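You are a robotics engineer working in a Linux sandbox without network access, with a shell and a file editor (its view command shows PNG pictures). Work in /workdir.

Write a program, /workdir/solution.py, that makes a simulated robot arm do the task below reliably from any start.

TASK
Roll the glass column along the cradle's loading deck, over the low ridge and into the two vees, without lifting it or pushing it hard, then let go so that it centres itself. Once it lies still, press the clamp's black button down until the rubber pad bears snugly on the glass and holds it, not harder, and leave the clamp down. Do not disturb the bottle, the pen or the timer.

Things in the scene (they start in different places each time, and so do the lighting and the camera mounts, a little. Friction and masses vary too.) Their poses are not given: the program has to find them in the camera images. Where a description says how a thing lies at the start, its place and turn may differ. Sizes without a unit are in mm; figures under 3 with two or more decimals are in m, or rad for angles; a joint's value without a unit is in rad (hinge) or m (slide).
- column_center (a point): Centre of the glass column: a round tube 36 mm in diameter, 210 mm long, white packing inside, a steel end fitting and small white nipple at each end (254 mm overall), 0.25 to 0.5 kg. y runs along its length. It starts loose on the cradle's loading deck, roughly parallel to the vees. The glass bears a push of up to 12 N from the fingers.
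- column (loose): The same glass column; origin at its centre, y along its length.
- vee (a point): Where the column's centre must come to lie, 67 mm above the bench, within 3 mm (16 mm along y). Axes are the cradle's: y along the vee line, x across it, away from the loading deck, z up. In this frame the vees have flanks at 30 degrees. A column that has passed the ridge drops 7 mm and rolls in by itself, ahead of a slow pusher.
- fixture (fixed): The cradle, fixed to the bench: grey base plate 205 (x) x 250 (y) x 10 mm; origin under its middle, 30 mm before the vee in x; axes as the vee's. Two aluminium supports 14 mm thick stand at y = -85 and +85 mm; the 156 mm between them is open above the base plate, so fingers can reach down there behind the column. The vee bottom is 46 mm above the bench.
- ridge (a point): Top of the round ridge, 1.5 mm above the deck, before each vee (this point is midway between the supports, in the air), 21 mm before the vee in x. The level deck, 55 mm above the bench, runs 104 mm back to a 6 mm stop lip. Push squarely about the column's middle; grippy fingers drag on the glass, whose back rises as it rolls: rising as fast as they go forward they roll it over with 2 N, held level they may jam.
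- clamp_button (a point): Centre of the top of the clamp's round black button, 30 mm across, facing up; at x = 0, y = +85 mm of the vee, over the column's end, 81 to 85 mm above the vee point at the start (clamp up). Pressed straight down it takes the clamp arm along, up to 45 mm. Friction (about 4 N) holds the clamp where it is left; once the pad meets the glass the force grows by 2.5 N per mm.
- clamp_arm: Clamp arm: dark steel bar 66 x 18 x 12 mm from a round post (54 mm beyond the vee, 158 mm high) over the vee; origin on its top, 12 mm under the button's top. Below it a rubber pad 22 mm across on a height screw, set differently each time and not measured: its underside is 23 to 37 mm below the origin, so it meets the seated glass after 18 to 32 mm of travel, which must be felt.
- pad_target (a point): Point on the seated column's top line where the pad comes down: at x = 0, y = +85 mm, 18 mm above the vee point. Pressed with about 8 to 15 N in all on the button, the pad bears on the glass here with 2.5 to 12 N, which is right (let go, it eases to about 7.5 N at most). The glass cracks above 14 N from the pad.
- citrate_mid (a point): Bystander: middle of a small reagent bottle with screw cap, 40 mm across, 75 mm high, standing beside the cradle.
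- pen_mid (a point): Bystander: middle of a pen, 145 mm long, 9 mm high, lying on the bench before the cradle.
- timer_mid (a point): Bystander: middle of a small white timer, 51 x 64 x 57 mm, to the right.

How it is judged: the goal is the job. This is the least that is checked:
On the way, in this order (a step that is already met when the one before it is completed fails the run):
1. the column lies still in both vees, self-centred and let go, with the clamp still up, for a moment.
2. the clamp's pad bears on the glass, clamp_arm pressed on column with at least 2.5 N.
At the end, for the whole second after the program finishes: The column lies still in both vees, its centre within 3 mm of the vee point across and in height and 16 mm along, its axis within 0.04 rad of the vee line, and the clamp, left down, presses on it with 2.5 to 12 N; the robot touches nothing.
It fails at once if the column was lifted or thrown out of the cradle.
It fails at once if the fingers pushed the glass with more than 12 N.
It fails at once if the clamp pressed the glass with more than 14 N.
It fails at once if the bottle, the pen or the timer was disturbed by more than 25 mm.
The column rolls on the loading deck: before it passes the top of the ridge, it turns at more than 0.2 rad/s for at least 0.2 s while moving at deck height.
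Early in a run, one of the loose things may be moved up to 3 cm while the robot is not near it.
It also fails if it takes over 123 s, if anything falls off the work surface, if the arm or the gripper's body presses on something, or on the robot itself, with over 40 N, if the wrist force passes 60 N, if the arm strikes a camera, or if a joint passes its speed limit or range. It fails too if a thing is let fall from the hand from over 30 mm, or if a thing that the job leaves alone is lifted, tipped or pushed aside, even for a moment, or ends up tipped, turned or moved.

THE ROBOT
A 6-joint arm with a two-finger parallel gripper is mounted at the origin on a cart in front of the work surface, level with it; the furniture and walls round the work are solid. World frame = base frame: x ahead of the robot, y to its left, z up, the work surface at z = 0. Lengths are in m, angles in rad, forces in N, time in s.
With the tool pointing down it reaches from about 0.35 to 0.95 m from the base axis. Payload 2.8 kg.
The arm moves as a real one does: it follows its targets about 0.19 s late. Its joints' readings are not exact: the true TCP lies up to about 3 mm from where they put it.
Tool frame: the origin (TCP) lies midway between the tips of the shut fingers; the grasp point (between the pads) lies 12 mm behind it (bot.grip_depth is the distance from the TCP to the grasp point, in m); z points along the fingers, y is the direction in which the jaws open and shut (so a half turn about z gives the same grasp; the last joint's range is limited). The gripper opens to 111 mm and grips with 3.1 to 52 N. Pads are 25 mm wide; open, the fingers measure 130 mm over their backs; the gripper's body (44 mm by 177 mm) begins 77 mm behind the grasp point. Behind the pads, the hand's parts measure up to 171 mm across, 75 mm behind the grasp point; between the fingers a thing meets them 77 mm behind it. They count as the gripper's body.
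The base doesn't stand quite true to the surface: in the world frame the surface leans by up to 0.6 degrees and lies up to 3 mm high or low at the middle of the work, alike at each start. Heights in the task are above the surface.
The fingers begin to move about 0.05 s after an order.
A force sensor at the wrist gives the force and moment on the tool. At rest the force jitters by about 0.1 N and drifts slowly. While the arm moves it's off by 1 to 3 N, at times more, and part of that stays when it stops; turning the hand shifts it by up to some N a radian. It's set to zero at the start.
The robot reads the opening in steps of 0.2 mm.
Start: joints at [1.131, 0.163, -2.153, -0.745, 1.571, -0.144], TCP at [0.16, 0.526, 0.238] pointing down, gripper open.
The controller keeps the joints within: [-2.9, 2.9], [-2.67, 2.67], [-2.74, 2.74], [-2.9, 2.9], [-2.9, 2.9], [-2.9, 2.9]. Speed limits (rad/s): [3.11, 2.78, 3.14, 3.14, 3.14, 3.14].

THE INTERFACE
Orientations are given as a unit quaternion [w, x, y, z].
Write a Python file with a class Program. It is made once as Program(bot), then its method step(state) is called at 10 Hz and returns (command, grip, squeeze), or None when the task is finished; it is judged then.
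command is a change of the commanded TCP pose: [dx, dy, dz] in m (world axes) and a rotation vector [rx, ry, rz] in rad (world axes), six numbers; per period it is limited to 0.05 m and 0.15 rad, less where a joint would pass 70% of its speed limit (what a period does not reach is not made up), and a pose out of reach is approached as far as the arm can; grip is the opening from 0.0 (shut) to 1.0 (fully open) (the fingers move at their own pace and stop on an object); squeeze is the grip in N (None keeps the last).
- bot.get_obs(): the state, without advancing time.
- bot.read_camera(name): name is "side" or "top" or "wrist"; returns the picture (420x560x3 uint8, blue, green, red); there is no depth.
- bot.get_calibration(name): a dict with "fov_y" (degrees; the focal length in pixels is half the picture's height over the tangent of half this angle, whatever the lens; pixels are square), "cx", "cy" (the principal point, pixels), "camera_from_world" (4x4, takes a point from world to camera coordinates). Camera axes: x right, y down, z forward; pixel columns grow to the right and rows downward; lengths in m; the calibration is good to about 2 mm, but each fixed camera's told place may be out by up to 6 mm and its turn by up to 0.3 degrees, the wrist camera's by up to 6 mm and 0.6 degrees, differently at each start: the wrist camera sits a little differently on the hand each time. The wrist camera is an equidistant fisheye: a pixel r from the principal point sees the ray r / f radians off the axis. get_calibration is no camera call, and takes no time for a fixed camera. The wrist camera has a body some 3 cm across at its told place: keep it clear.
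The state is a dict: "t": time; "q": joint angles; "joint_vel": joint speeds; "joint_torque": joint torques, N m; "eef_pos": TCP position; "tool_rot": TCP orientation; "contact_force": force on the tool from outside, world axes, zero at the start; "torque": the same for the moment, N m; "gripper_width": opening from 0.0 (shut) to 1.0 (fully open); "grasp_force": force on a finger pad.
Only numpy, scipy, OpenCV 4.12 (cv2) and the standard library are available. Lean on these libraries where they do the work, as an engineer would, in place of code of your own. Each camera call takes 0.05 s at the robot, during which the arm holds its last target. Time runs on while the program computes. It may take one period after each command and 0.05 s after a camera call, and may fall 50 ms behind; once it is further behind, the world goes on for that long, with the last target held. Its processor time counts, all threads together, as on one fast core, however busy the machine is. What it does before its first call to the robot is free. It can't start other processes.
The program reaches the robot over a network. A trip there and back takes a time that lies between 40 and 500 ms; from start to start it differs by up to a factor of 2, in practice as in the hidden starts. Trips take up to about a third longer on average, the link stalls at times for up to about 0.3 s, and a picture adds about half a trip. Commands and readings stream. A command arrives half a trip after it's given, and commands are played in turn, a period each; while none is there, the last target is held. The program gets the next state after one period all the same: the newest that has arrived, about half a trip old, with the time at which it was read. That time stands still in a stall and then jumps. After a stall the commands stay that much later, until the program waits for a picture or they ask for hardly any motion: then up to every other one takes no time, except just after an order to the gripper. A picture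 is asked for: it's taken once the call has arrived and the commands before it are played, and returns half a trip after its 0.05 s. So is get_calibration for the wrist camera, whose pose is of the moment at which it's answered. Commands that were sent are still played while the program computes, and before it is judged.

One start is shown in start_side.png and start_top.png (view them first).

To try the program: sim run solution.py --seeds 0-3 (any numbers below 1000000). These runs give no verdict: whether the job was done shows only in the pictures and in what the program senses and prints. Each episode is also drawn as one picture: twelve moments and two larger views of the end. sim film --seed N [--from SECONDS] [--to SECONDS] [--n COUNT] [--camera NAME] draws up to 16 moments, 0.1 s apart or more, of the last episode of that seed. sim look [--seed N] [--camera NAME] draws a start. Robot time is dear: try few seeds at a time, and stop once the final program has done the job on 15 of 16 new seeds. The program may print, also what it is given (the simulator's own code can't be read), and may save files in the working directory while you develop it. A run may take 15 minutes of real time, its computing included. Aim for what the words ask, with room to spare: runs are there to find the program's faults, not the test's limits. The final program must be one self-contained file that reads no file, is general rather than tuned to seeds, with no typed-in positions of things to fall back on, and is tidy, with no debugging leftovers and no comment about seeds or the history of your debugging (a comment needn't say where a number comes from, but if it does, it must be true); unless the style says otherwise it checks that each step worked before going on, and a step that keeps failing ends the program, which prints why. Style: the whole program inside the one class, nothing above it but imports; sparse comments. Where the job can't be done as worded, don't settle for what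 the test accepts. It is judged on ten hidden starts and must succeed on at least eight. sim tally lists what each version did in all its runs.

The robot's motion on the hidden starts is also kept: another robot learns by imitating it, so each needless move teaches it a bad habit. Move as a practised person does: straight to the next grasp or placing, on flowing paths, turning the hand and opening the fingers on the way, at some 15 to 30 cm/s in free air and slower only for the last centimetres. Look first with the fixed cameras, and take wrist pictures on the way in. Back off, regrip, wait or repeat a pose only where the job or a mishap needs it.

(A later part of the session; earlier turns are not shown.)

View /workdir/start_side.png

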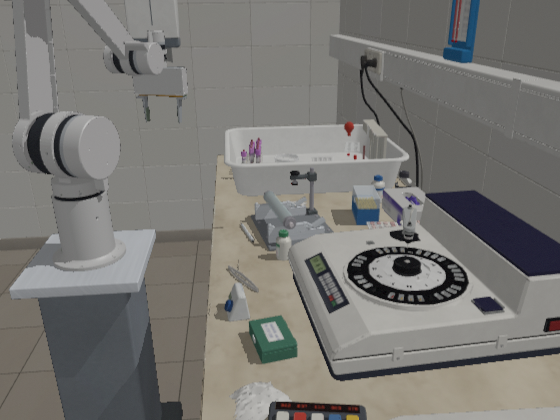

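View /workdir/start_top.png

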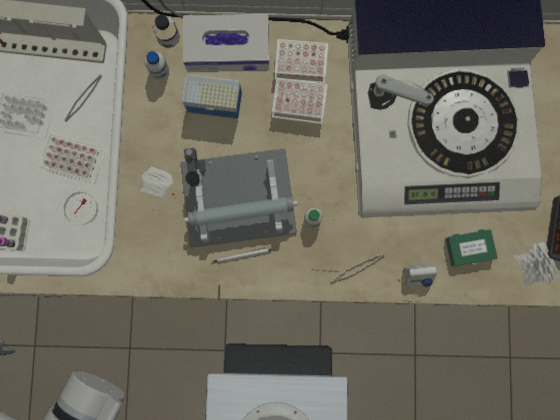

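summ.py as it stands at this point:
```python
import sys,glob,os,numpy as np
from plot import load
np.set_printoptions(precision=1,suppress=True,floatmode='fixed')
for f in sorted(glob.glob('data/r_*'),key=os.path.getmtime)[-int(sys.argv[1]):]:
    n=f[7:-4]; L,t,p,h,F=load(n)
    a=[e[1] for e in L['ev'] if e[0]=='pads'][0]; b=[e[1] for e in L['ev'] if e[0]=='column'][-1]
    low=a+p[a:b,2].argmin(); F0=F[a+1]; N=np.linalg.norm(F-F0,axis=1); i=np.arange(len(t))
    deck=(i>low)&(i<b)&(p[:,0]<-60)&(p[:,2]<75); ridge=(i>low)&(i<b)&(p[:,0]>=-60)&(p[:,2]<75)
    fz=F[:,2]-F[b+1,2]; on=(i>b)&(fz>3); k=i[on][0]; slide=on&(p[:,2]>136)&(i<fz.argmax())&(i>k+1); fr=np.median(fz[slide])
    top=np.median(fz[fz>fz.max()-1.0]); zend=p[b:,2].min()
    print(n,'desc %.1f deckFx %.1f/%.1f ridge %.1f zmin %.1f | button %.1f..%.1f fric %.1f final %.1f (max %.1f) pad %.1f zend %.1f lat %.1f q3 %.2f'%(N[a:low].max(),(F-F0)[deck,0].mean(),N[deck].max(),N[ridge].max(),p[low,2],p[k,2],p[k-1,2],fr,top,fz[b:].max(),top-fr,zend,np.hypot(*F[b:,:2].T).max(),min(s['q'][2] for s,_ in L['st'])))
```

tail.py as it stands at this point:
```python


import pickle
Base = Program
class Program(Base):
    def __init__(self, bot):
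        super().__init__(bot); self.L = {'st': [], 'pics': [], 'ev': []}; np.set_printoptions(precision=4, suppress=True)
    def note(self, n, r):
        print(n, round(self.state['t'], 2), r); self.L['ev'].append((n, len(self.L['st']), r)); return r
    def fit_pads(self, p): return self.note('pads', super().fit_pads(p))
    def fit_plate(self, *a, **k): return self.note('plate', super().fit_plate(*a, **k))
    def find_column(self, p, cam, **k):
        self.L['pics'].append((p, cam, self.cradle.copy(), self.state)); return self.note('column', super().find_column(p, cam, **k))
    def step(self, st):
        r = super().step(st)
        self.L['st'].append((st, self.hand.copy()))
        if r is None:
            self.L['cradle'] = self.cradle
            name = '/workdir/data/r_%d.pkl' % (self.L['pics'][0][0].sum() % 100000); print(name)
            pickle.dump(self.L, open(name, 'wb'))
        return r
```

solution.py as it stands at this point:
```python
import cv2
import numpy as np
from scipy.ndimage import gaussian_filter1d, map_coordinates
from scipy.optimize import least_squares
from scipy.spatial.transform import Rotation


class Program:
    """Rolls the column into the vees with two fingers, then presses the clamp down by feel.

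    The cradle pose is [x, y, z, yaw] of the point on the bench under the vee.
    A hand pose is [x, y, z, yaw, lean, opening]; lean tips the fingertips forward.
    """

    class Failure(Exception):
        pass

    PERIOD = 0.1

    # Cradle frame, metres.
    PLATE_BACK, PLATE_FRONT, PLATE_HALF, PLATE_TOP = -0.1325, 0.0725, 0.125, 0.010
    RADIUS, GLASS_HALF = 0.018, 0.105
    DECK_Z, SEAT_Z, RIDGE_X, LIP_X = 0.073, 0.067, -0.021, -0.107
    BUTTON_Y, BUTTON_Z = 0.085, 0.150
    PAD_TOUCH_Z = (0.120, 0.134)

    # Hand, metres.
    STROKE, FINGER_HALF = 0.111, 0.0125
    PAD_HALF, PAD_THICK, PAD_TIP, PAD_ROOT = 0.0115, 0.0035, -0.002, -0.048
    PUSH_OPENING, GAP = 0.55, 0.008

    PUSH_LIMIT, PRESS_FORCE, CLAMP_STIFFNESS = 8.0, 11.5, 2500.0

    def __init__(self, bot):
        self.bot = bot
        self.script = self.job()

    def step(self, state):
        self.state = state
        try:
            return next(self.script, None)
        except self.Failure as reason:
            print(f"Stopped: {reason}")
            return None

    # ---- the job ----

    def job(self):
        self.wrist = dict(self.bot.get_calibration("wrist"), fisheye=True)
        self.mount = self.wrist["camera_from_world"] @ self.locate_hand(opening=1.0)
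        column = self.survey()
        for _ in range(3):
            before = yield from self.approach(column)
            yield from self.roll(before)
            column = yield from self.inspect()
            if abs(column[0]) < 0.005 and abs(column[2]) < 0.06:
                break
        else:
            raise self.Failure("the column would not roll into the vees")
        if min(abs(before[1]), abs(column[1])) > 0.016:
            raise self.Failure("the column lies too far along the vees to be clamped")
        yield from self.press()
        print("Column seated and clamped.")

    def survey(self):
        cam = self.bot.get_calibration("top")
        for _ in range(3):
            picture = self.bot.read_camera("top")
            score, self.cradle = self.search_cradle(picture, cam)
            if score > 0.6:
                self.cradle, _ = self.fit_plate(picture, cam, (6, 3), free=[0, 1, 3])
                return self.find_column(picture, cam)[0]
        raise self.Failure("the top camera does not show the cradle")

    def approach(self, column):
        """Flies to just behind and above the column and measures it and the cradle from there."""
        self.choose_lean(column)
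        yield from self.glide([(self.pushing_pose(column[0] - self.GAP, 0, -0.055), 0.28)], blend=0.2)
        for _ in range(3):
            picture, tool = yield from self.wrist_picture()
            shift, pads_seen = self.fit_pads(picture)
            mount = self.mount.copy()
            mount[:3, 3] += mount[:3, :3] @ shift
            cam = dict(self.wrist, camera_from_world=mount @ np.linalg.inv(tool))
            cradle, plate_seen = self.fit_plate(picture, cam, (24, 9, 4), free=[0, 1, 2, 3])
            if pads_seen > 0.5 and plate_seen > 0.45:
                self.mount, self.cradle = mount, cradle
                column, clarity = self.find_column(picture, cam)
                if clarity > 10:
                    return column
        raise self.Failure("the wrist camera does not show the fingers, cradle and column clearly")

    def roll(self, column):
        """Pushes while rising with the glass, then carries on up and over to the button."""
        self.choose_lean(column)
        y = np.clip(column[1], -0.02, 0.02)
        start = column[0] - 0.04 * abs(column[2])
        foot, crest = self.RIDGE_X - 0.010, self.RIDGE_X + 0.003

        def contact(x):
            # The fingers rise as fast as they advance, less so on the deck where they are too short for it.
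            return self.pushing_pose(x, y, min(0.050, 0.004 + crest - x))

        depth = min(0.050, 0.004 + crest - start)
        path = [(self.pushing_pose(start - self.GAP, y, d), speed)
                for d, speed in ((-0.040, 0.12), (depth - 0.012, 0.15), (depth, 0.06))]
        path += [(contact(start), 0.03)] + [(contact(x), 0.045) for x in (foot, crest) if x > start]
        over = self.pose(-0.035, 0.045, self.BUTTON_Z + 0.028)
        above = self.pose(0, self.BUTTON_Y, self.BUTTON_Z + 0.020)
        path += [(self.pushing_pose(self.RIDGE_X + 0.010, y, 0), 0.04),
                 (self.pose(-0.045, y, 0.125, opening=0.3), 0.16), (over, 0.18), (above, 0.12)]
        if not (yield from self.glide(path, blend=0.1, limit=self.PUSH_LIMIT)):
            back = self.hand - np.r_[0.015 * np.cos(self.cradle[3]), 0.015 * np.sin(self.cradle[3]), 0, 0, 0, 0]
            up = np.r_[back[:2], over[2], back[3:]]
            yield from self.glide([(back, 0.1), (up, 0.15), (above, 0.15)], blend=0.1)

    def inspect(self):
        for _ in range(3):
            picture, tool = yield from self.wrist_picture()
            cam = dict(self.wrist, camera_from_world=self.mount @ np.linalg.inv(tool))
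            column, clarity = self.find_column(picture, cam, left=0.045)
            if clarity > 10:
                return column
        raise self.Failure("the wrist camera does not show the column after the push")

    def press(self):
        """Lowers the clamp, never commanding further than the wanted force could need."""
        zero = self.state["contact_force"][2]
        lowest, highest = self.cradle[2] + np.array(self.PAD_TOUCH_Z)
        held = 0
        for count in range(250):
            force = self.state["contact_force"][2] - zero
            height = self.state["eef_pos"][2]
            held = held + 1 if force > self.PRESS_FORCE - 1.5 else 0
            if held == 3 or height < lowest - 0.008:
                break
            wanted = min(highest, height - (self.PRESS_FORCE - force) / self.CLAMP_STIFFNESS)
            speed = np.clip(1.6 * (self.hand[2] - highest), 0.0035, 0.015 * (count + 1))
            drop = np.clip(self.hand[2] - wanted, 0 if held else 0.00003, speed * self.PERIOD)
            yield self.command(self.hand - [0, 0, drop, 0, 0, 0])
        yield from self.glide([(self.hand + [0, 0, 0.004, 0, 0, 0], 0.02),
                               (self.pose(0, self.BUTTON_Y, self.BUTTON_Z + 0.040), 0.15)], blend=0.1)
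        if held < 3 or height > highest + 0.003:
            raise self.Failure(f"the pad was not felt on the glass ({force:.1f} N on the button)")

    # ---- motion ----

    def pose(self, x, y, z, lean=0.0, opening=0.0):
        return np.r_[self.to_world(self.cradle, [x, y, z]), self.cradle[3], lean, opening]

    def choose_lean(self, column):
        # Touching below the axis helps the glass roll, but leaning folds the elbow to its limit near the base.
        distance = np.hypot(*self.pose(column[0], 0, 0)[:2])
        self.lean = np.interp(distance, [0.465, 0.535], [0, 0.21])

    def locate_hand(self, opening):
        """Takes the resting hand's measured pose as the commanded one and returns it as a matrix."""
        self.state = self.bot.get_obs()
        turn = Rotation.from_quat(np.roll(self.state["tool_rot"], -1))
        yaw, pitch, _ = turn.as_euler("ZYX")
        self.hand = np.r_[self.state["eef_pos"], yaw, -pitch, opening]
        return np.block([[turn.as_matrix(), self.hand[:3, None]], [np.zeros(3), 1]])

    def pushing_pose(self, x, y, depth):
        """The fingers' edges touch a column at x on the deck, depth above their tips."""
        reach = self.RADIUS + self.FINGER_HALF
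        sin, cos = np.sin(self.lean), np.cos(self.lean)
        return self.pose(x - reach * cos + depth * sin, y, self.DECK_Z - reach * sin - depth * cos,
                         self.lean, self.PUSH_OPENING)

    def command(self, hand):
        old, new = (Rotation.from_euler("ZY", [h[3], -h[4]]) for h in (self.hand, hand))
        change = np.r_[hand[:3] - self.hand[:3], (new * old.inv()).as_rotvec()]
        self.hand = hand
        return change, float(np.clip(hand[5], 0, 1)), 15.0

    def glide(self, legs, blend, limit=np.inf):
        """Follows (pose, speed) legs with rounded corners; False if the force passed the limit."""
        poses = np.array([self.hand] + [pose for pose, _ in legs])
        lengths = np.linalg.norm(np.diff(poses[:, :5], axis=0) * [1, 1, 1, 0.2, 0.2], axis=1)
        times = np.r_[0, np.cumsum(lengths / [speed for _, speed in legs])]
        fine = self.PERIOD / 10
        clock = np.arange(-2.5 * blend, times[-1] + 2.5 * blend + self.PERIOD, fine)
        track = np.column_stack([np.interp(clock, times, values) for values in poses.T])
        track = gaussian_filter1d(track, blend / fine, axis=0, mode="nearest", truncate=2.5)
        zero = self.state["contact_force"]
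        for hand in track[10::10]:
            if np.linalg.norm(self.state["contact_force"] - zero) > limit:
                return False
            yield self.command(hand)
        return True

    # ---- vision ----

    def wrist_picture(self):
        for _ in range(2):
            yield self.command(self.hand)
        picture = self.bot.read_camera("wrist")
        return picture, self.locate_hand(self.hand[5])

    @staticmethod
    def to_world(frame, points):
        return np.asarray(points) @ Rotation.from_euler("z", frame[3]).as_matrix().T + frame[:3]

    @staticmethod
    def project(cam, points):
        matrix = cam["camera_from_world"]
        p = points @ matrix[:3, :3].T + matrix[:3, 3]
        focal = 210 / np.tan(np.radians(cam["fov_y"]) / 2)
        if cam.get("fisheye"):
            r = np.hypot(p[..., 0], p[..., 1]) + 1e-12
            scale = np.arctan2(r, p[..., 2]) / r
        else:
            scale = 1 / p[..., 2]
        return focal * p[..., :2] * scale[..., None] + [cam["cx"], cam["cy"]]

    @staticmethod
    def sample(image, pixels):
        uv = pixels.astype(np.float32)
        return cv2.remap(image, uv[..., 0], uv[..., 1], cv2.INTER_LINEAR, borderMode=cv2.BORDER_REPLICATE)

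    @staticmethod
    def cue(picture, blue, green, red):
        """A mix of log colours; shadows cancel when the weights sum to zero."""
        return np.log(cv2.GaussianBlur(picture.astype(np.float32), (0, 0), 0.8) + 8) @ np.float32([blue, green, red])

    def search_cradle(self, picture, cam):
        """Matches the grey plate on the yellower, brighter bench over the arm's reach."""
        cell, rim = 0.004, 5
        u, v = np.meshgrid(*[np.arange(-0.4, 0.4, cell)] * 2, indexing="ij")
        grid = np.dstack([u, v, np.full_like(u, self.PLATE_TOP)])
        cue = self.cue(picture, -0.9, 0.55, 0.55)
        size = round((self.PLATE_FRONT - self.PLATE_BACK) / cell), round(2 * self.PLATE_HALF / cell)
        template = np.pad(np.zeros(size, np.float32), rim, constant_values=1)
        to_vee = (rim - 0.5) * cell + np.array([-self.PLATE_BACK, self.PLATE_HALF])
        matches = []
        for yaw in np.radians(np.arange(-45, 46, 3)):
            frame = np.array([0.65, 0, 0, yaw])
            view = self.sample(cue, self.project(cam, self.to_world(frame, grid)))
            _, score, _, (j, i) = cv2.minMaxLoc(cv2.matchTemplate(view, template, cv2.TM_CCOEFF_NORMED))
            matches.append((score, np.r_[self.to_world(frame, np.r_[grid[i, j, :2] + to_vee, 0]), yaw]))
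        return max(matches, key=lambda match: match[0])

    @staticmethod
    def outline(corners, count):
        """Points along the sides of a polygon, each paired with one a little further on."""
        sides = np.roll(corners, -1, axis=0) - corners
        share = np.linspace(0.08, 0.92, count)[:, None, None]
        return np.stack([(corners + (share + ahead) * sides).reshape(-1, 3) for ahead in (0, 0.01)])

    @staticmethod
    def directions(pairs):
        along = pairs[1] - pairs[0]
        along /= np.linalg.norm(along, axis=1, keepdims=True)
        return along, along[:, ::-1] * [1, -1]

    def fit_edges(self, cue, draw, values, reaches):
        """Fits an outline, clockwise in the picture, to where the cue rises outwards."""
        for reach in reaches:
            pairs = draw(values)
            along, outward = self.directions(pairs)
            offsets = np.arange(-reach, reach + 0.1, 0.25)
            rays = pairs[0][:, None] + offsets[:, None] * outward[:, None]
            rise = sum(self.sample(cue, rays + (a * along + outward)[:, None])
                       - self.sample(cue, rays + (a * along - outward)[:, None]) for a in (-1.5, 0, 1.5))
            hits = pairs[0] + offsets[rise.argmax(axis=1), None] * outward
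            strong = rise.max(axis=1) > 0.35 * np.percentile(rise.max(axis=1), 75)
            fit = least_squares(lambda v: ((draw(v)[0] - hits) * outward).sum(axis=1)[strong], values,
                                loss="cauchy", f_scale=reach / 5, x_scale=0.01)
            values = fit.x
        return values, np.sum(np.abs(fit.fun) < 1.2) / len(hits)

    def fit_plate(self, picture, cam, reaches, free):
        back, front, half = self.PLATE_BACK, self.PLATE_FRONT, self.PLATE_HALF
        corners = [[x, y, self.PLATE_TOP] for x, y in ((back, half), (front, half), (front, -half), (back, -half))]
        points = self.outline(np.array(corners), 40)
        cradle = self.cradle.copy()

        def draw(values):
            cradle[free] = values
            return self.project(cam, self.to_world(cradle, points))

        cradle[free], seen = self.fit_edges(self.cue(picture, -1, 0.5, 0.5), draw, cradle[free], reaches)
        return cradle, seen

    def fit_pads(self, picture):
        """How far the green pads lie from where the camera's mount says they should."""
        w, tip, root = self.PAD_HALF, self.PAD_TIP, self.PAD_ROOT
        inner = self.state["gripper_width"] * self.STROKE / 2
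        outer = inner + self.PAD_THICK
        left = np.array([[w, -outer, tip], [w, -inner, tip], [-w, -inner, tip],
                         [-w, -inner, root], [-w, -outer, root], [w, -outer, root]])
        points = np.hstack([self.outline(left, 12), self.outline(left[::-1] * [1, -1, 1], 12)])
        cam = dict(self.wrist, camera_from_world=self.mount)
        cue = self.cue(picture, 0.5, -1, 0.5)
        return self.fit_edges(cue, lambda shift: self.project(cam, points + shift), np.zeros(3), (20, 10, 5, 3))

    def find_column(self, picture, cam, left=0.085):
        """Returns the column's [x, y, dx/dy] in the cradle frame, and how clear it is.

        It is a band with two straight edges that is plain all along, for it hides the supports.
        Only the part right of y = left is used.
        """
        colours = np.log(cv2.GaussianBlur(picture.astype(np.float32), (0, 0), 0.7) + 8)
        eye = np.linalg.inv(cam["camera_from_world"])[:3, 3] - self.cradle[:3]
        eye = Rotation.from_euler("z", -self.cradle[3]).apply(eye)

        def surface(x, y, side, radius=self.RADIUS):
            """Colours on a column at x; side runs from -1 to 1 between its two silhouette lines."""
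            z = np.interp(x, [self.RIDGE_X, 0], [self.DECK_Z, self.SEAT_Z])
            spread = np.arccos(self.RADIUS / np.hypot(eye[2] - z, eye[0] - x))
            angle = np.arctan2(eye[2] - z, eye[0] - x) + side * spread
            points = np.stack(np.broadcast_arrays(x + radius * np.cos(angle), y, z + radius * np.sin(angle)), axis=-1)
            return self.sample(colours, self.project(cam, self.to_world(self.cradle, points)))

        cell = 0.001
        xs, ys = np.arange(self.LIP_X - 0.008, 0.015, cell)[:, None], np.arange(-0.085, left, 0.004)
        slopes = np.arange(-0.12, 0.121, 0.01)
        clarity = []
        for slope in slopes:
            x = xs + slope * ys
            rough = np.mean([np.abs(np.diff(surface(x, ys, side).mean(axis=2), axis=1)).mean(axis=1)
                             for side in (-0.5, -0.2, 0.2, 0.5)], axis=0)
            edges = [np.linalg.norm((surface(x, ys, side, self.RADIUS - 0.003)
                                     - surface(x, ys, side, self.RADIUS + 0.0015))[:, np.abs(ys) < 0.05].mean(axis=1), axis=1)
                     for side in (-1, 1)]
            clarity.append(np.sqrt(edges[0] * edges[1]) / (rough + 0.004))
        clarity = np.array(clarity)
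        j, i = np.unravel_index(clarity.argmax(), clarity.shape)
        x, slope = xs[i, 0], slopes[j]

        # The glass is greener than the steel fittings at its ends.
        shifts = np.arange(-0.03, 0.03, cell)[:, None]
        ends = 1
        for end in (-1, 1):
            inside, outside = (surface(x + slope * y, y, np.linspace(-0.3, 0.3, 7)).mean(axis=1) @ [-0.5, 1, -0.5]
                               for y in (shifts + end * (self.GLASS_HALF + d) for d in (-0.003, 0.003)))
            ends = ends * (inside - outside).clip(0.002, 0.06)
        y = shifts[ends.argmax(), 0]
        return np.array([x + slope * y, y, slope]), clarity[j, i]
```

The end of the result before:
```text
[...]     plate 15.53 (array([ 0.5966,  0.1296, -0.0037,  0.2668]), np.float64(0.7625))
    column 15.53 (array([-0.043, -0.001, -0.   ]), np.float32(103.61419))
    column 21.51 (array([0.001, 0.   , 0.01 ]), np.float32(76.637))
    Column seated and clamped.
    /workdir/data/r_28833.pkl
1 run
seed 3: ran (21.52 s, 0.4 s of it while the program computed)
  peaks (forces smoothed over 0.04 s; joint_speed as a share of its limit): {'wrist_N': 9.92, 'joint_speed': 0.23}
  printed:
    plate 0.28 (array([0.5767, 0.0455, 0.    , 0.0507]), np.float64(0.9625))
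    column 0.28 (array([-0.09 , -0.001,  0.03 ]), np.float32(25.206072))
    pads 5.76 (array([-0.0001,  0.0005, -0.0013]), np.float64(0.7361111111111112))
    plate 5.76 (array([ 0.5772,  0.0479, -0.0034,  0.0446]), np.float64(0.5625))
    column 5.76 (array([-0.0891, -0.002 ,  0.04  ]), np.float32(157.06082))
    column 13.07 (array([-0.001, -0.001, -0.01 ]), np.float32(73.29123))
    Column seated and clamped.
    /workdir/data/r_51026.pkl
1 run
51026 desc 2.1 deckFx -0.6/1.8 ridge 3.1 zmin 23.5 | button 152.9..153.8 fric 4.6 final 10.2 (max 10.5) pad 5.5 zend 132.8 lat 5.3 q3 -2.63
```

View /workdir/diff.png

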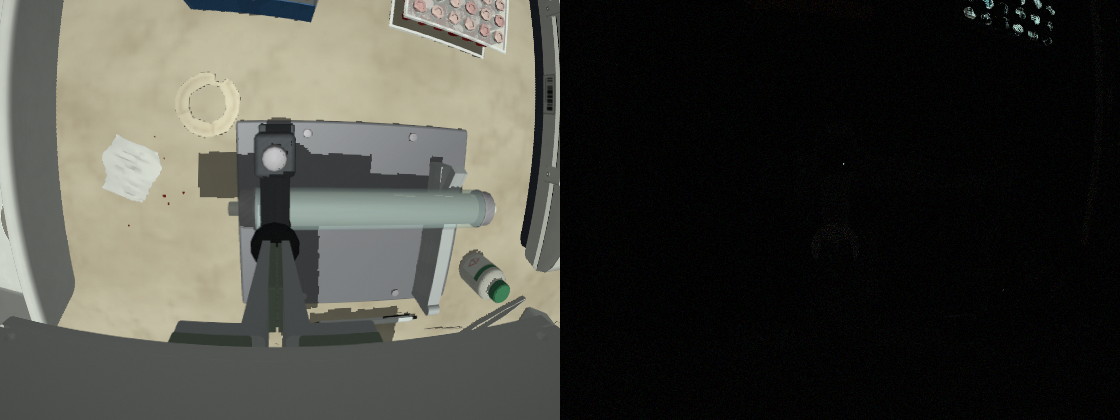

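```bash
cd /workdir; python3 - <<'E'
s=open('solution.py').read()
def rep(a,b):
    global s
    assert a in s,a
    s=s.replace(a,b)
rep("plate_seen > 0.45","plate_seen > 0.35")
rep("pads_seen > 0.5","pads_seen > 0.45")
rep("self.PRESS_FORCE - 1.5","self.PRESS_FORCE - 1.0")
open('solution.py','w').write(s)
E
cat solution.py tail.py > dev.py; sim run dev.py --seeds 100-107 | grep -v -e drawn -e printed -e workdir | sed 's/np.float[0-9]*//;s/array//'; python3 summ.py 8
```

```text
seed 100: ran (17.59 s, 0.41 s of it while the program computed)
  peaks (forces smoothed over 0.04 s; joint_speed as a share of its limit): {'wrist_N': 12.01, 'joint_speed': 0.41}
    plate 0.23 (([ 0.5859, -0.0099,  0.    , -0.2766]), (0.9375))
    column 0.23 (([-0.0581,  0.002 , -0.04  ]), (23.603083))
    pads 5.47 (([-0.0038, -0.0003,  0.0006]), (0.7708333333333334))
    plate 5.47 (([ 0.5885, -0.0059, -0.0026, -0.2855]), (0.71875))
    column 5.47 (([-0.0592,  0.004 , -0.04  ]), (114.62465))
    column 10.85 (([-0.002,  0.003, -0.   ]), (100.97147))
    Column seated and clamped.
seed 101: ran (21.17 s, 0.4 s of it while the program computed)
  peaks (forces smoothed over 0.04 s; joint_speed as a share of its limit): {'wrist_N': 12.79, 'joint_speed': 0.37}
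    plate 0.33 (([0.6416, 0.1799, 0.    , 0.0519]), (0.8875))
    column 0.33 (([-0.081, -0.005,  0.01 ]), (33.480717))
    pads 5.62 (([-0.0027,  0.0008, -0.0009]), (0.7847222222222222))
    plate 5.62 (([ 0.642 ,  0.1767, -0.0042,  0.0556]), (0.7625))
    column 5.62 (([-0.0828,  0.01  ,  0.02  ]), (38.44714))
    column 11.73 (([ 0.  ,  0.01, -0.  ]), (97.65334))
    Column seated and clamped.
seed 102: ran (21.9 s, 0.42 s of it while the program computed)
  peaks (forces smoothed over 0.04 s; joint_speed as a share of its limit): {'wrist_N': 12.17, 'joint_speed': 0.34}
    plate 0.23 (([ 0.5745,  0.0934,  0.    , -0.1206]), (0.94375))
    column 0.23 (([-0.068,  0.   , -0.01 ]), (39.57605))
    pads 5.31 (([ 0.0021, -0.0006,  0.0068]), (0.7986111111111112))
    plate 5.31 (([ 0.5685,  0.0847, -0.0022, -0.1239]), (0.725))
    column 5.31 (([-0.069, -0.001, -0.   ]), (111.326485))
    column 11.23 (([-0.001,  0.001, -0.   ]), (85.38934))
    Column seated and clamped.
seed 103: ran (8.1 s, 0.15 s of it while the program computed)
  peaks (forces smoothed over 0.04 s; joint_speed as a share of its limit): {'wrist_N': 0.63, 'joint_speed': 0.19}
    plate 0.19 (([0.577 , 0.1883, 0.    , 0.2188]), (0.875))
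    column 0.19 (([-0.0619, -0.007 , -0.01  ]), (38.485382))
    pads 4.83 (([-0.0029,  0.0029, -0.0088]), (0.3541666666666667))
    plate 4.83 (([ 0.5792,  0.1729, -0.0134,  0.2091]), (0.7))
    pads 5.61 (([-0.0029,  0.0029, -0.0089]), (0.3680555555555556))
    plate 5.61 (([ 0.5792,  0.1733, -0.013 ,  0.2091]), (0.70625))
    pads 6.62 (([-0.0029,  0.0029, -0.0088]), (0.3541666666666667))
    plate 6.62 (([ 0.5792,  0.1733, -0.0129,  0.2092]), (0.70625))
    Stopped: the wrist camera does not show the fingers, cradle and column clearly
seed 104: ran (22.08 s, 0.38 s of it while the program computed)
  peaks (forces smoothed over 0.04 s; joint_speed as a share of its limit): {'wrist_N': 14.82, 'joint_speed': 0.4}
    plate 0.29 (([ 0.6087,  0.0264,  0.    , -0.2256]), (0.91875))
    column 0.29 (([-0.079,  0.005, -0.   ]), (28.923237))
    pads 5.92 (([-0.0031, -0.0014, -0.0002]), (0.7916666666666666))
    plate 5.92 (([ 0.6164,  0.0199, -0.0022, -0.2303]), (0.80625))
    column 5.92 (([-0.0789,  0.005 ,  0.01  ]), (71.3619))
    column 11.86 (([ 0.   ,  0.006, -0.   ]), (87.44497))
    Column seated and clamped.
seed 105: ran (18.88 s, 0.42 s of it while the program computed)
  peaks (forces smoothed over 0.04 s; joint_speed as a share of its limit): {'wrist_N': 15.41, 'joint_speed': 0.29}
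    plate 0.21 (([ 0.5397,  0.202 ,  0.    , -0.0039]), (0.8625))
    column 0.21 (([-0.0768, -0.019 , -0.01  ]), (17.073572))
    pads 4.62 (([0.001 , 0.0056, 0.0002]), (0.8194444444444444))
    plate 4.62 (([ 0.5354,  0.19  , -0.0029,  0.0062]), (0.73125))
    column 4.62 (([-0.0799, -0.006 , -0.01  ]), (59.256104))
    column 10.56 (([ 0.   , -0.029, -0.   ]), (126.38926))
    Column seated and clamped.
seed 106: ran (20.67 s, 0.38 s of it while the program computed)
  peaks (forces smoothed over 0.04 s; joint_speed as a share of its limit): {'wrist_N': 14.17, 'joint_speed': 0.4}
    plate 0.3 (([ 0.5657,  0.1264,  0.    , -0.0253]), (0.95625))
    column 0.3 (([-0.0593, -0.007 ,  0.04  ]), (74.56549))
    pads 5.34 (([ 0.0004,  0.001 , -0.0009]), (0.8125))
    plate 5.34 (([ 0.5687,  0.1277, -0.0027, -0.0295]), (0.73125))
    column 5.34 (([-0.0603, -0.008 ,  0.04  ]), (41.362156))
    column 10.84 (([ 0.0007, -0.03  ,  0.01  ]), (40.871574))
    Column seated and clamped.
seed 107: ran (18.47 s, 0.41 s of it while the program computed)
  peaks (forces smoothed over 0.04 s; joint_speed as a share of its limit): {'wrist_N': 11.94, 'joint_speed': 0.26}
    plate 0.28 (([0.5517, 0.099 , 0.    , 0.1389]), (0.95))
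    column 0.28 (([-0.0741,  0.001 , -0.06  ]), (25.203297))
    pads 5.35 (([-0.0001,  0.0019,  0.0031]), (0.8125))
    plate 5.35 (([ 0.5526,  0.1034, -0.0029,  0.1404]), (0.7625))
    column 5.35 (([-0.0766, -0.007 , -0.05  ]), (63.949223))
    column 11.32 (([ 0.0024, -0.029 ,  0.02  ]), (27.225166))
    Column seated and clamped.
8 run
Traceback (most recent call last):
  File "/workdir/summ.py", line 7, in <module>
    low=a+p[a:b,2].argmin(); F0=F[a+1]; N=np.linalg.norm(F-F0,axis=1); i=np.arange(len(t))
          ~~~~~~~~~~~~~~~^^
ValueError: attempt to get argmin of an empty sequence
```

```bash
cd /workdir; sed -i "s/^    low=a+p/    if b<=a: print(n,'aborted'); continue\n    low=a+p/" summ.py; python3 summ.py 8; sim film --seed 103 --from 4.8 --to 4.9 --n 1 --camera wrist; python3 - <<'E'
import glob,os,pickle,cv2,numpy as np
fs=sorted(glob.glob('data/r_*'),key=os.path.getmtime)[-8:]
o=[]
for f in fs:
    L=pickle.load(open(f,'rb'))
    if len(L['pics'])>2: o.append(np.vstack([L['pics'][1][0][30:360,60:520],L['pics'][2][0][90:330,100:560]]))
o=o[-4:]
cv2.imwrite('a.png',np.hstack(o))
E
```

View /workdir/a.png

```text
17942 aborted
38874 desc 1.5 deckFx 0.2/1.1 ridge 2.6 zmin 21.8 | button 148.1..150.7 fric 4.4 final 11.6 (max 12.0) pad 7.2 zend 131.3 lat 4.6 q3 -2.71
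30762 desc 2.7 deckFx -0.1/1.1 ridge 1.7 zmin 18.1 | button 150.6..153.5 fric 4.3 final 11.7 (max 11.9) pad 7.4 zend 123.8 lat 5.9 q3 -2.52
44896 desc 3.1 deckFx -0.3/1.2 ridge 2.4 zmin 20.0 | button 147.6..149.8 fric 4.6 final 11.5 (max 11.8) pad 6.9 zend 119.3 lat 4.6 q3 -2.65
84590 desc 1.8 deckFx -0.1/1.7 ridge 2.2 zmin 18.7 | button 148.1..151.3 fric 4.8 final 12.6 (max 12.8) pad 7.8 zend 120.4 lat 8.0 q3 -2.68
43653 desc 2.2 deckFx -0.2/2.1 ridge 2.6 zmin 20.9 | button 146.7..150.3 fric 4.5 final 12.6 (max 12.6) pad 8.1 zend 126.0 lat 9.4 q3 -2.61
98249 desc 1.6 deckFx -0.1/1.7 ridge 2.5 zmin 21.5 | button 149.8..153.4 fric 4.7 final 11.6 (max 12.0) pad 6.9 zend 130.9 lat 5.0 q3 -2.66
29429 desc 2.2 deckFx 0.0/1.0 ridge 2.1 zmin 21.3 | button 150.2..156.9 fric 4.7 final 12.6 (max 12.8) pad 7.9 zend 120.9 lat 7.0 q3 -2.64
picture: /workdir/pics/part_1_103.png
```

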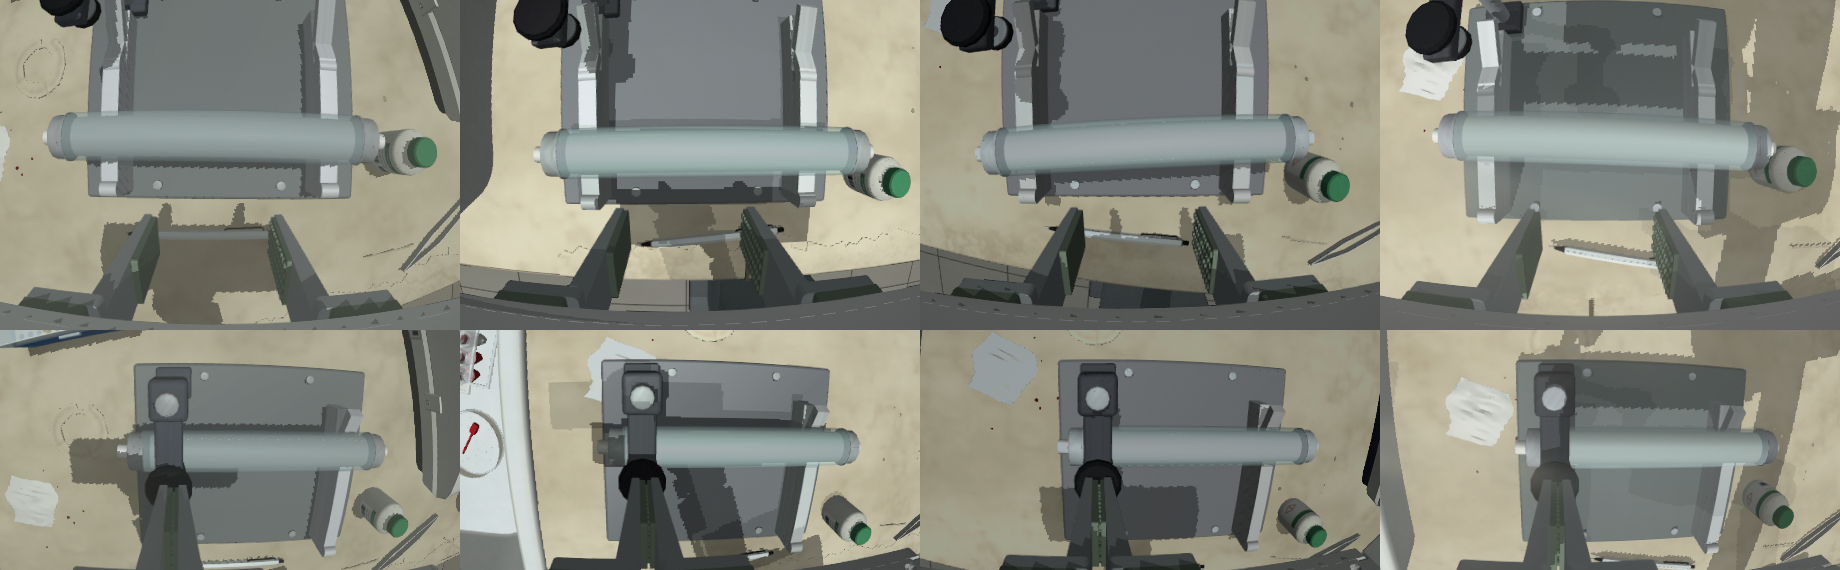

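```bash
cd /workdir; sed -i "s/    def fit_pads(self, p): return/    def fit_pads(self, p): self.L.setdefault('pads',(p,self.wrist,self.mount.copy(),self.state)); return/" tail.py; cat solution.py tail.py > dev.py; sim run dev.py --seeds 103 | tail -4; cat > t7.py <<'E'
from solution import *
import pickle
np.set_printoptions(precision=4,suppress=True)
P=Program(None); im,P.wrist,P.mount,P.state=pickle.load(open('data/r_17942.pkl','rb'))['pads']
print(P.fit_pads(im)); c=P.cue(im,.5,-1,.5)
cv2.imwrite('a.png',cv2.resize(np.hstack([im[200:380,150:420],cv2.merge([np.clip(128-700*c,0,255).astype(np.uint8)[200:380,150:420]]*3)]),None,fx=3,fy=3))
E
python3 t7.py
```

View /workdir/a.png

```text
    Stopped: the wrist camera does not show the fingers, cradle and column clearly
    /workdir/data/r_17942.pkl
seed 103 drawn, picture: /workdir/pics/film_22_103.png
1 run
(array([-0.0029,  0.0029, -0.0088]), np.float64(0.3541666666666667))
```

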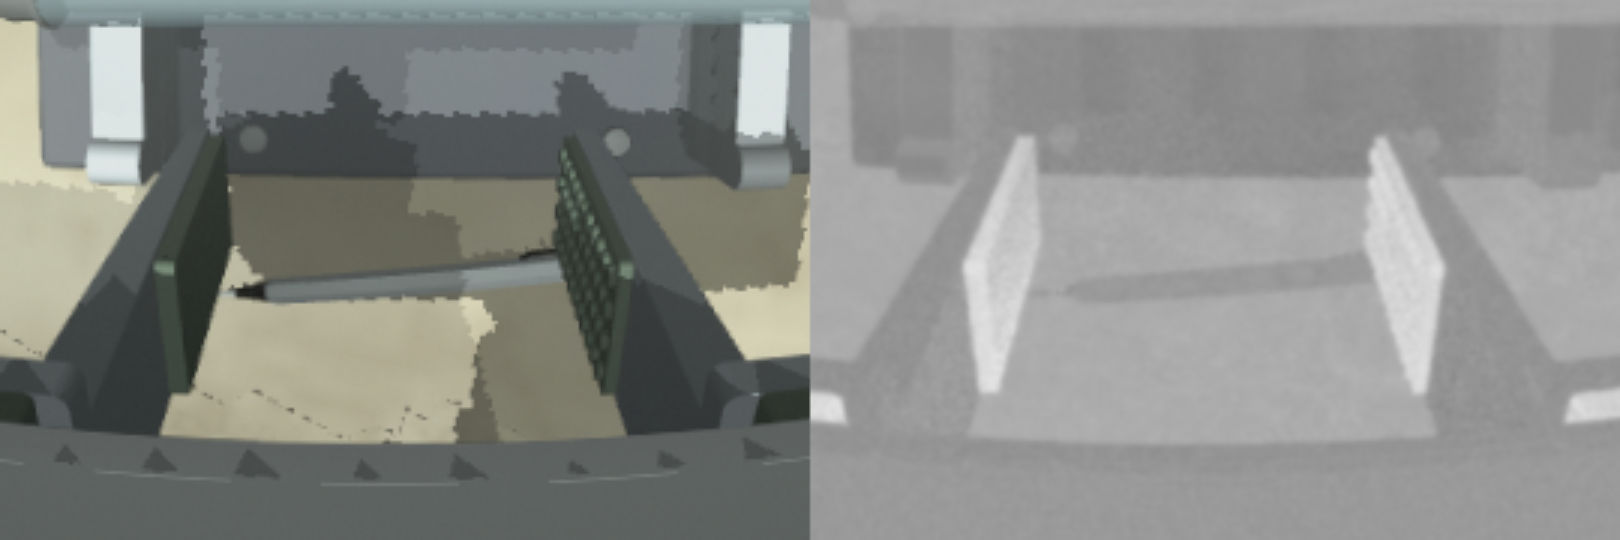

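```bash
cd /workdir; cat > t8.py <<'E'
from solution import *
import pickle,glob
np.set_printoptions(precision=4,suppress=True)
P=Program(None); im,W,M,st=pickle.load(open('data/r_17942.pkl','rb'))['pads']
S=[(im,st)]
for f in sorted(glob.glob('data/r_*')):
    L=pickle.load(open(f,'rb'))
    if len(L['pics'])>2: S.append((L['pics'][1][0],L['pics'][1][3]))
pickle.dump((S,W,M),open('pads.pkl','wb'))
cam=dict(W,camera_from_world=M)
def model(st,w=.0115,tip=-.002,root=-.048,th=.0035,o=0):
    inner=st['gripper_width']*.111/2+o; outer=inner+th
    left=np.array([[w,-outer,tip],[w,-inner,tip],[-w,-inner,tip],[-w,-inner,root],[-w,-outer,root],[w,-outer,root]])
    return np.hstack([P.outline(left,12),P.outline(left[::-1]*[1,-1,1],12)])
pts=model(st); cue=P.cue(im,.5,-1,.5)
for z in(-.008,-.004,0,.004):
  for re in((20,10,5,3),(10,5,3,3),(20,10,5,5,3,3,3)):
    print(z,P.fit_edges(cue,lambda s:P.project(cam,pts+s),np.array([-.003,.003,z]),re))
sh,_=P.fit_edges(cue,lambda s:P.project(cam,pts+s),np.zeros(3),(20,10,5,3))
v=cv2.resize(np.clip(128-700*cue,0,255).astype(np.uint8)[220:350,180:380],None,fx=7,fy=7)
for u in ((P.project(cam,pts[0]+sh)-[180,220]+.5)*7).astype(int): cv2.circle(v,u,2,0,-1)
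cv2.imwrite('a.png',v)
for im,st in S:
    cue=P.cue(im,.5,-1,.5); pts=model(st)
    sh,q=P.fit_edges(cue,lambda s:P.project(cam,pts+s),np.zeros(3),(20,10,5,3))
    print(sh,round(q,2),P.fit_edges(cue,lambda s:P.project(cam,model(st,s[3],-.002,s[4],s[5])+s[:3]),np.r_[sh,.0115,-.048,.0035],(6,4,3,3)))
E
python3 t8.py
```

View /workdir/a.png

```text
-0.008 (array([-0.0025,  0.0029,  0.0015]), np.float64(0.7847222222222222))
-0.008 (array([-0.0029,  0.0029, -0.0088]), np.float64(0.3402777777777778))
-0.008 (array([-0.0026,  0.0029,  0.0015]), np.float64(0.7847222222222222))
-0.004 (array([-0.0025,  0.0029,  0.0015]), np.float64(0.7916666666666666))
-0.004 (array([-0.0026,  0.0029,  0.0015]), np.float64(0.7847222222222222))
-0.004 (array([-0.0026,  0.0029,  0.0015]), np.float64(0.7847222222222222))
0 (array([-0.0025,  0.0029,  0.0014]), np.float64(0.7847222222222222))
0 (array([-0.0026,  0.0029,  0.0015]), np.float64(0.7847222222222222))
0 (array([-0.0026,  0.0029,  0.0015]), np.float64(0.7847222222222222))
0.004 (array([-0.0025,  0.0029,  0.0015]), np.float64(0.7916666666666666))
0.004 (array([-0.0025,  0.0029,  0.0015]), np.float64(0.8125))
0.004 (array([-0.0026,  0.0029,  0.0015]), np.float64(0.7847222222222222))
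[-0.0029  0.0029 -0.0088] 0.35 (array([-0.0073,  0.0032, -0.0015,  0.0042, -0.0257,  0.0091]), np.float64(0.6666666666666666))
[-0.0028 -0.0038  0.0002] 0.73 (array([-0.0008, -0.0035, -0.0031,  0.0112, -0.0477,  0.0025]), np.float64(0.8888888888888888))
[ 0.0004  0.001  -0.0009] 0.84 (array([ 0.0021,  0.0011, -0.0038,  0.0112, -0.0479,  0.0026]), np.float64(0.9861111111111112))
[-0.0028  0.0007 -0.0008] 0.78 (array([-0.001 ,  0.0009, -0.004 ,  0.0111, -0.0475,  0.0026]), np.float64(0.9791666666666666))
[-0.0038 -0.0004  0.0006] 0.77 (array([-0.0019, -0.0002, -0.0024,  0.0111, -0.048 ,  0.0026]), np.float64(0.9583333333333334))
[0.0011 0.0004 0.0057] 0.75 (array([ 0.0042,  0.0005,  0.0038,  0.0111, -0.0512,  0.0019]), np.float64(0.8472222222222222))
[0.0009 0.0055 0.0002] 0.82 (array([ 0.0029,  0.0056, -0.0032,  0.0111, -0.0477,  0.0025]), np.float64(0.9930555555555556))
[ 0.0021 -0.0006  0.0068] 0.8 (array([ 0.0038, -0.0004,  0.0036,  0.0112, -0.0477,  0.0026]), np.float64(0.9930555555555556))
[-0.0001  0.0005 -0.0013] 0.74 (array([ 0.0021,  0.0006, -0.0057,  0.0112, -0.0467,  0.0025]), np.float64(1.0))
[-0.0045  0.0011  0.0021] 0.77 (array([-0.0023,  0.0012, -0.0016,  0.0109, -0.0478,  0.0025]), np.float64(0.9861111111111112))
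[-0.0036  0.0023 -0.0005] 0.72 (array([-0.0013,  0.0023, -0.004 ,  0.0111, -0.0478,  0.0024]), np.float64(0.9652777777777778))
[-0.0031 -0.0014 -0.0002] 0.79 (array([-0.0015, -0.0012, -0.0027,  0.0112, -0.048 ,  0.0027]), np.float64(0.9375))
[-0.0001  0.0018  0.0031] 0.81 (array([ 0.002 ,  0.0019, -0.0004,  0.011 , -0.0479,  0.0025]), np.float64(0.9791666666666666))
```

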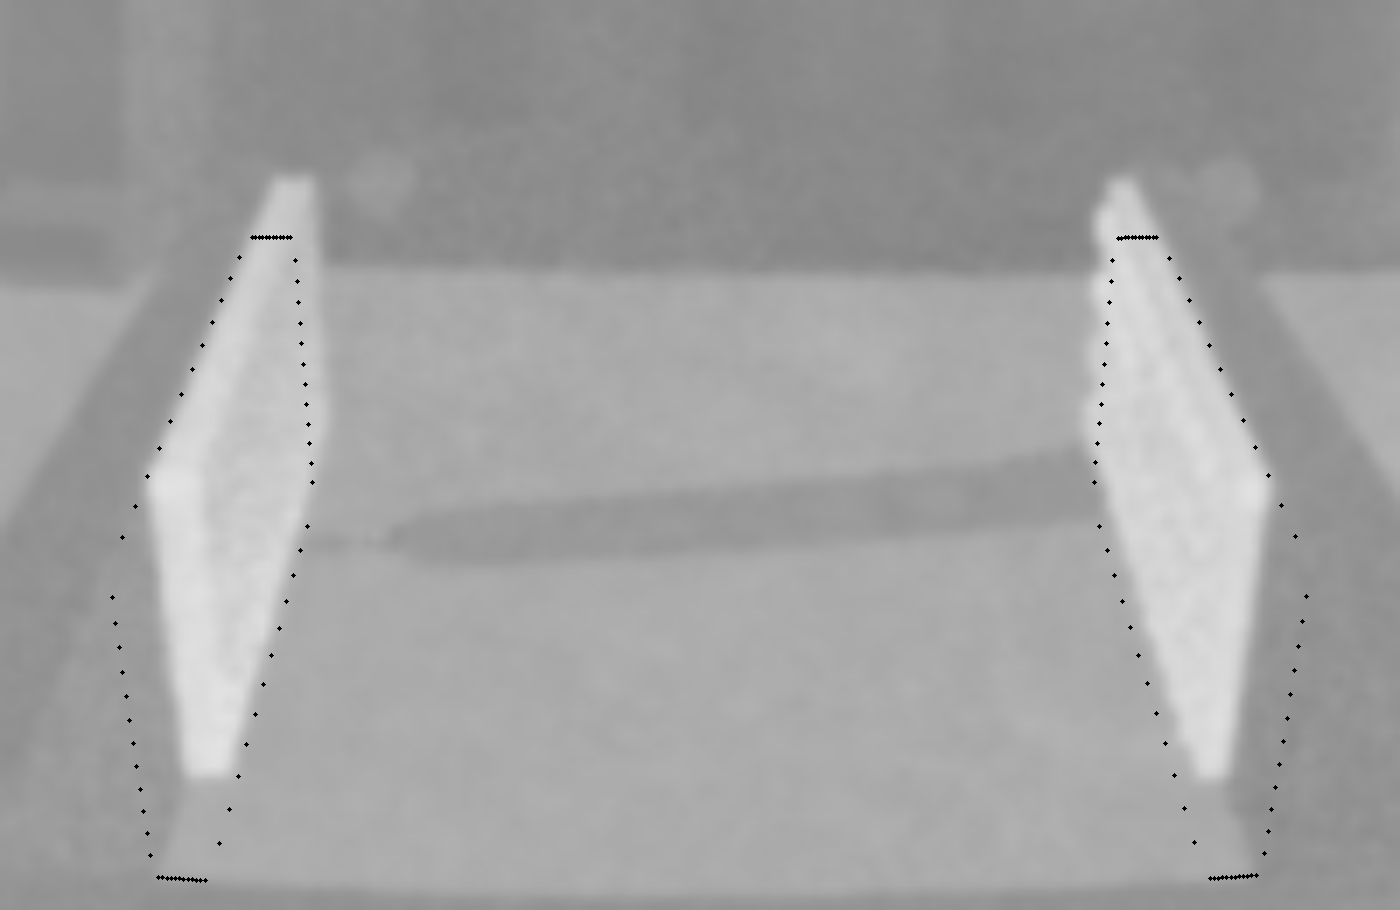

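```bash
cd /workdir; python3 - <<'E'
s=open('solution.py').read()
def rep(a,b):
    global s
    assert a in s,a
    s=s.replace(a,b)
rep("""        return self.fit_edges(cue, lambda shift: self.project(cam, points + shift), np.zeros(3), (20, 10, 5, 3))
""","""        shifts = 0.0015 * np.mgrid[-6:7, -6:7, -6:7].reshape(3, -1).T
        _, outward = self.directions(self.project(cam, points))
        pixels = self.project(cam, points[0] + shifts[:, None])
        rise = (self.sample(cue, pixels + 2.5 * outward) - self.sample(cue, pixels - 2.5 * outward)).sum(axis=1)
        return self.fit_edges(cue, lambda shift: self.project(cam, points + shift), shifts[rise.argmax()], (5, 3, 3))
""")
rep("""        inner = self.state["gripper_width"] * self.STROKE / 2
""","""        inner = self.state["gripper_width"] * self.STROKE / 2 + self.PAD_INSET
""")
rep("PAD_HALF, PAD_THICK, PAD_TIP, PAD_ROOT = 0.0115, 0.0035, -0.002, -0.048","PAD_HALF, PAD_THICK, PAD_INSET, PAD_TIP, PAD_ROOT = 0.0113, 0.0026, 0.0006, -0.002, -0.0485")
rep("        for end in (-1, 1):\n","        for end in (-1, 1) if whole else (-1,):\n")
rep("def find_column(self, picture, cam, left=0.085)","def find_column(self, picture, cam, whole=True)")
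rep("Only the part right of y = left is used.","Unless whole, the end under the clamp is left out.")
rep("np.arange(-0.085, left, 0.004)","np.arange(-0.085, 0.085 if whole else 0.045, 0.004)")
rep("left=0.045)","whole=False)")
rep("(inside - outside).clip(0.002, 0.06)","np.maximum(inside - outside, 0.002)")
rep("[0.465, 0.535]","[0.475, 0.545]")
open('solution.py','w').write(s)
E
cat > t9.py <<'E'
from solution import *
import pickle,glob,time
np.set_printoptions(precision=4,suppress=True)
P=Program(None); S,P.wrist,P.mount=pickle.load(open('pads.pkl','rb'))
for im,P.state in S:
    t=time.process_time(); print(*P.fit_pads(im),round(time.process_time()-t,3))
for f in sorted(glob.glob('data/r_*')):
    L=pickle.load(open(f,'rb'))
    if len(L['pics'])>2:
        im,cam,P.cradle,_=L['pics'][1]; a=P.find_column(im,cam); im,cam,P.cradle,_=L['pics'][-1]; print(*a,*P.find_column(im,cam,False))
E
python3 t9.py
```

```text
[-0.0021  0.003   0.0011] 1.0 0.046
[-0.0023 -0.0036 -0.0002] 0.8958333333333334 0.037
[ 0.0008  0.0011 -0.0011] 0.9791666666666666 0.038
[-0.0023  0.0009 -0.0011] 0.9791666666666666 0.04
[-0.0034 -0.0002  0.0003] 0.9652777777777778 0.039
[0.0015 0.0005 0.0055] 0.9027777777777778 0.04
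[ 0.0014  0.0057 -0.0001] 0.9930555555555556 0.039
[ 0.0025 -0.0005  0.0064] 0.9930555555555556 0.035
[ 0.0004  0.0006 -0.0018] 1.0 0.044
[-0.0041  0.0012  0.0017] 0.9722222222222222 0.038
[-0.003   0.0023 -0.0009] 0.9513888888888888 0.041
[-0.0027 -0.0012 -0.0006] 0.9583333333333334 0.042
[0.0004 0.0019 0.0028] 0.9791666666666666 0.045
[-0.083 -0.001  0.01 ] 80.57624 [ 0.001 -0.001  0.01 ] 76.637
[-0.0603 -0.008   0.04  ] 41.362156 [ 0.0009 -0.007   0.01  ] 40.871574
[-0.0828  0.01    0.02  ] 38.44714 [ 0.     0.009 -0.   ] 97.65334
[-0.0592  0.004  -0.04  ] 114.62465 [-0.002  0.002 -0.   ] 100.97147
[-0.0711 -0.002   0.04  ] 87.35007 [ 0.001 -0.002 -0.   ] 88.23554
[-0.0799 -0.006  -0.01  ] 59.256104 [ 0.    -0.006 -0.   ] 126.38926
[-0.069 -0.001 -0.   ] 111.326485 [-0.001  0.    -0.   ] 85.38934
[-0.089 -0.001  0.04 ] 157.06082 [-0.001 -0.003 -0.01 ] 73.29123
[-0.0718  0.006   0.04  ] 88.14192 [-0.001  0.005 -0.   ] 97.4017
[-0.0642  0.008  -0.02  ] 190.07127 [-0.001  0.01  -0.   ] 153.68294
[-0.0789  0.005   0.01  ] 71.3619 [ 0.     0.006 -0.   ] 87.44497
[-0.0766 -0.007  -0.05  ] 63.949223 [ 0.0029 -0.005   0.02  ] 27.225166
```

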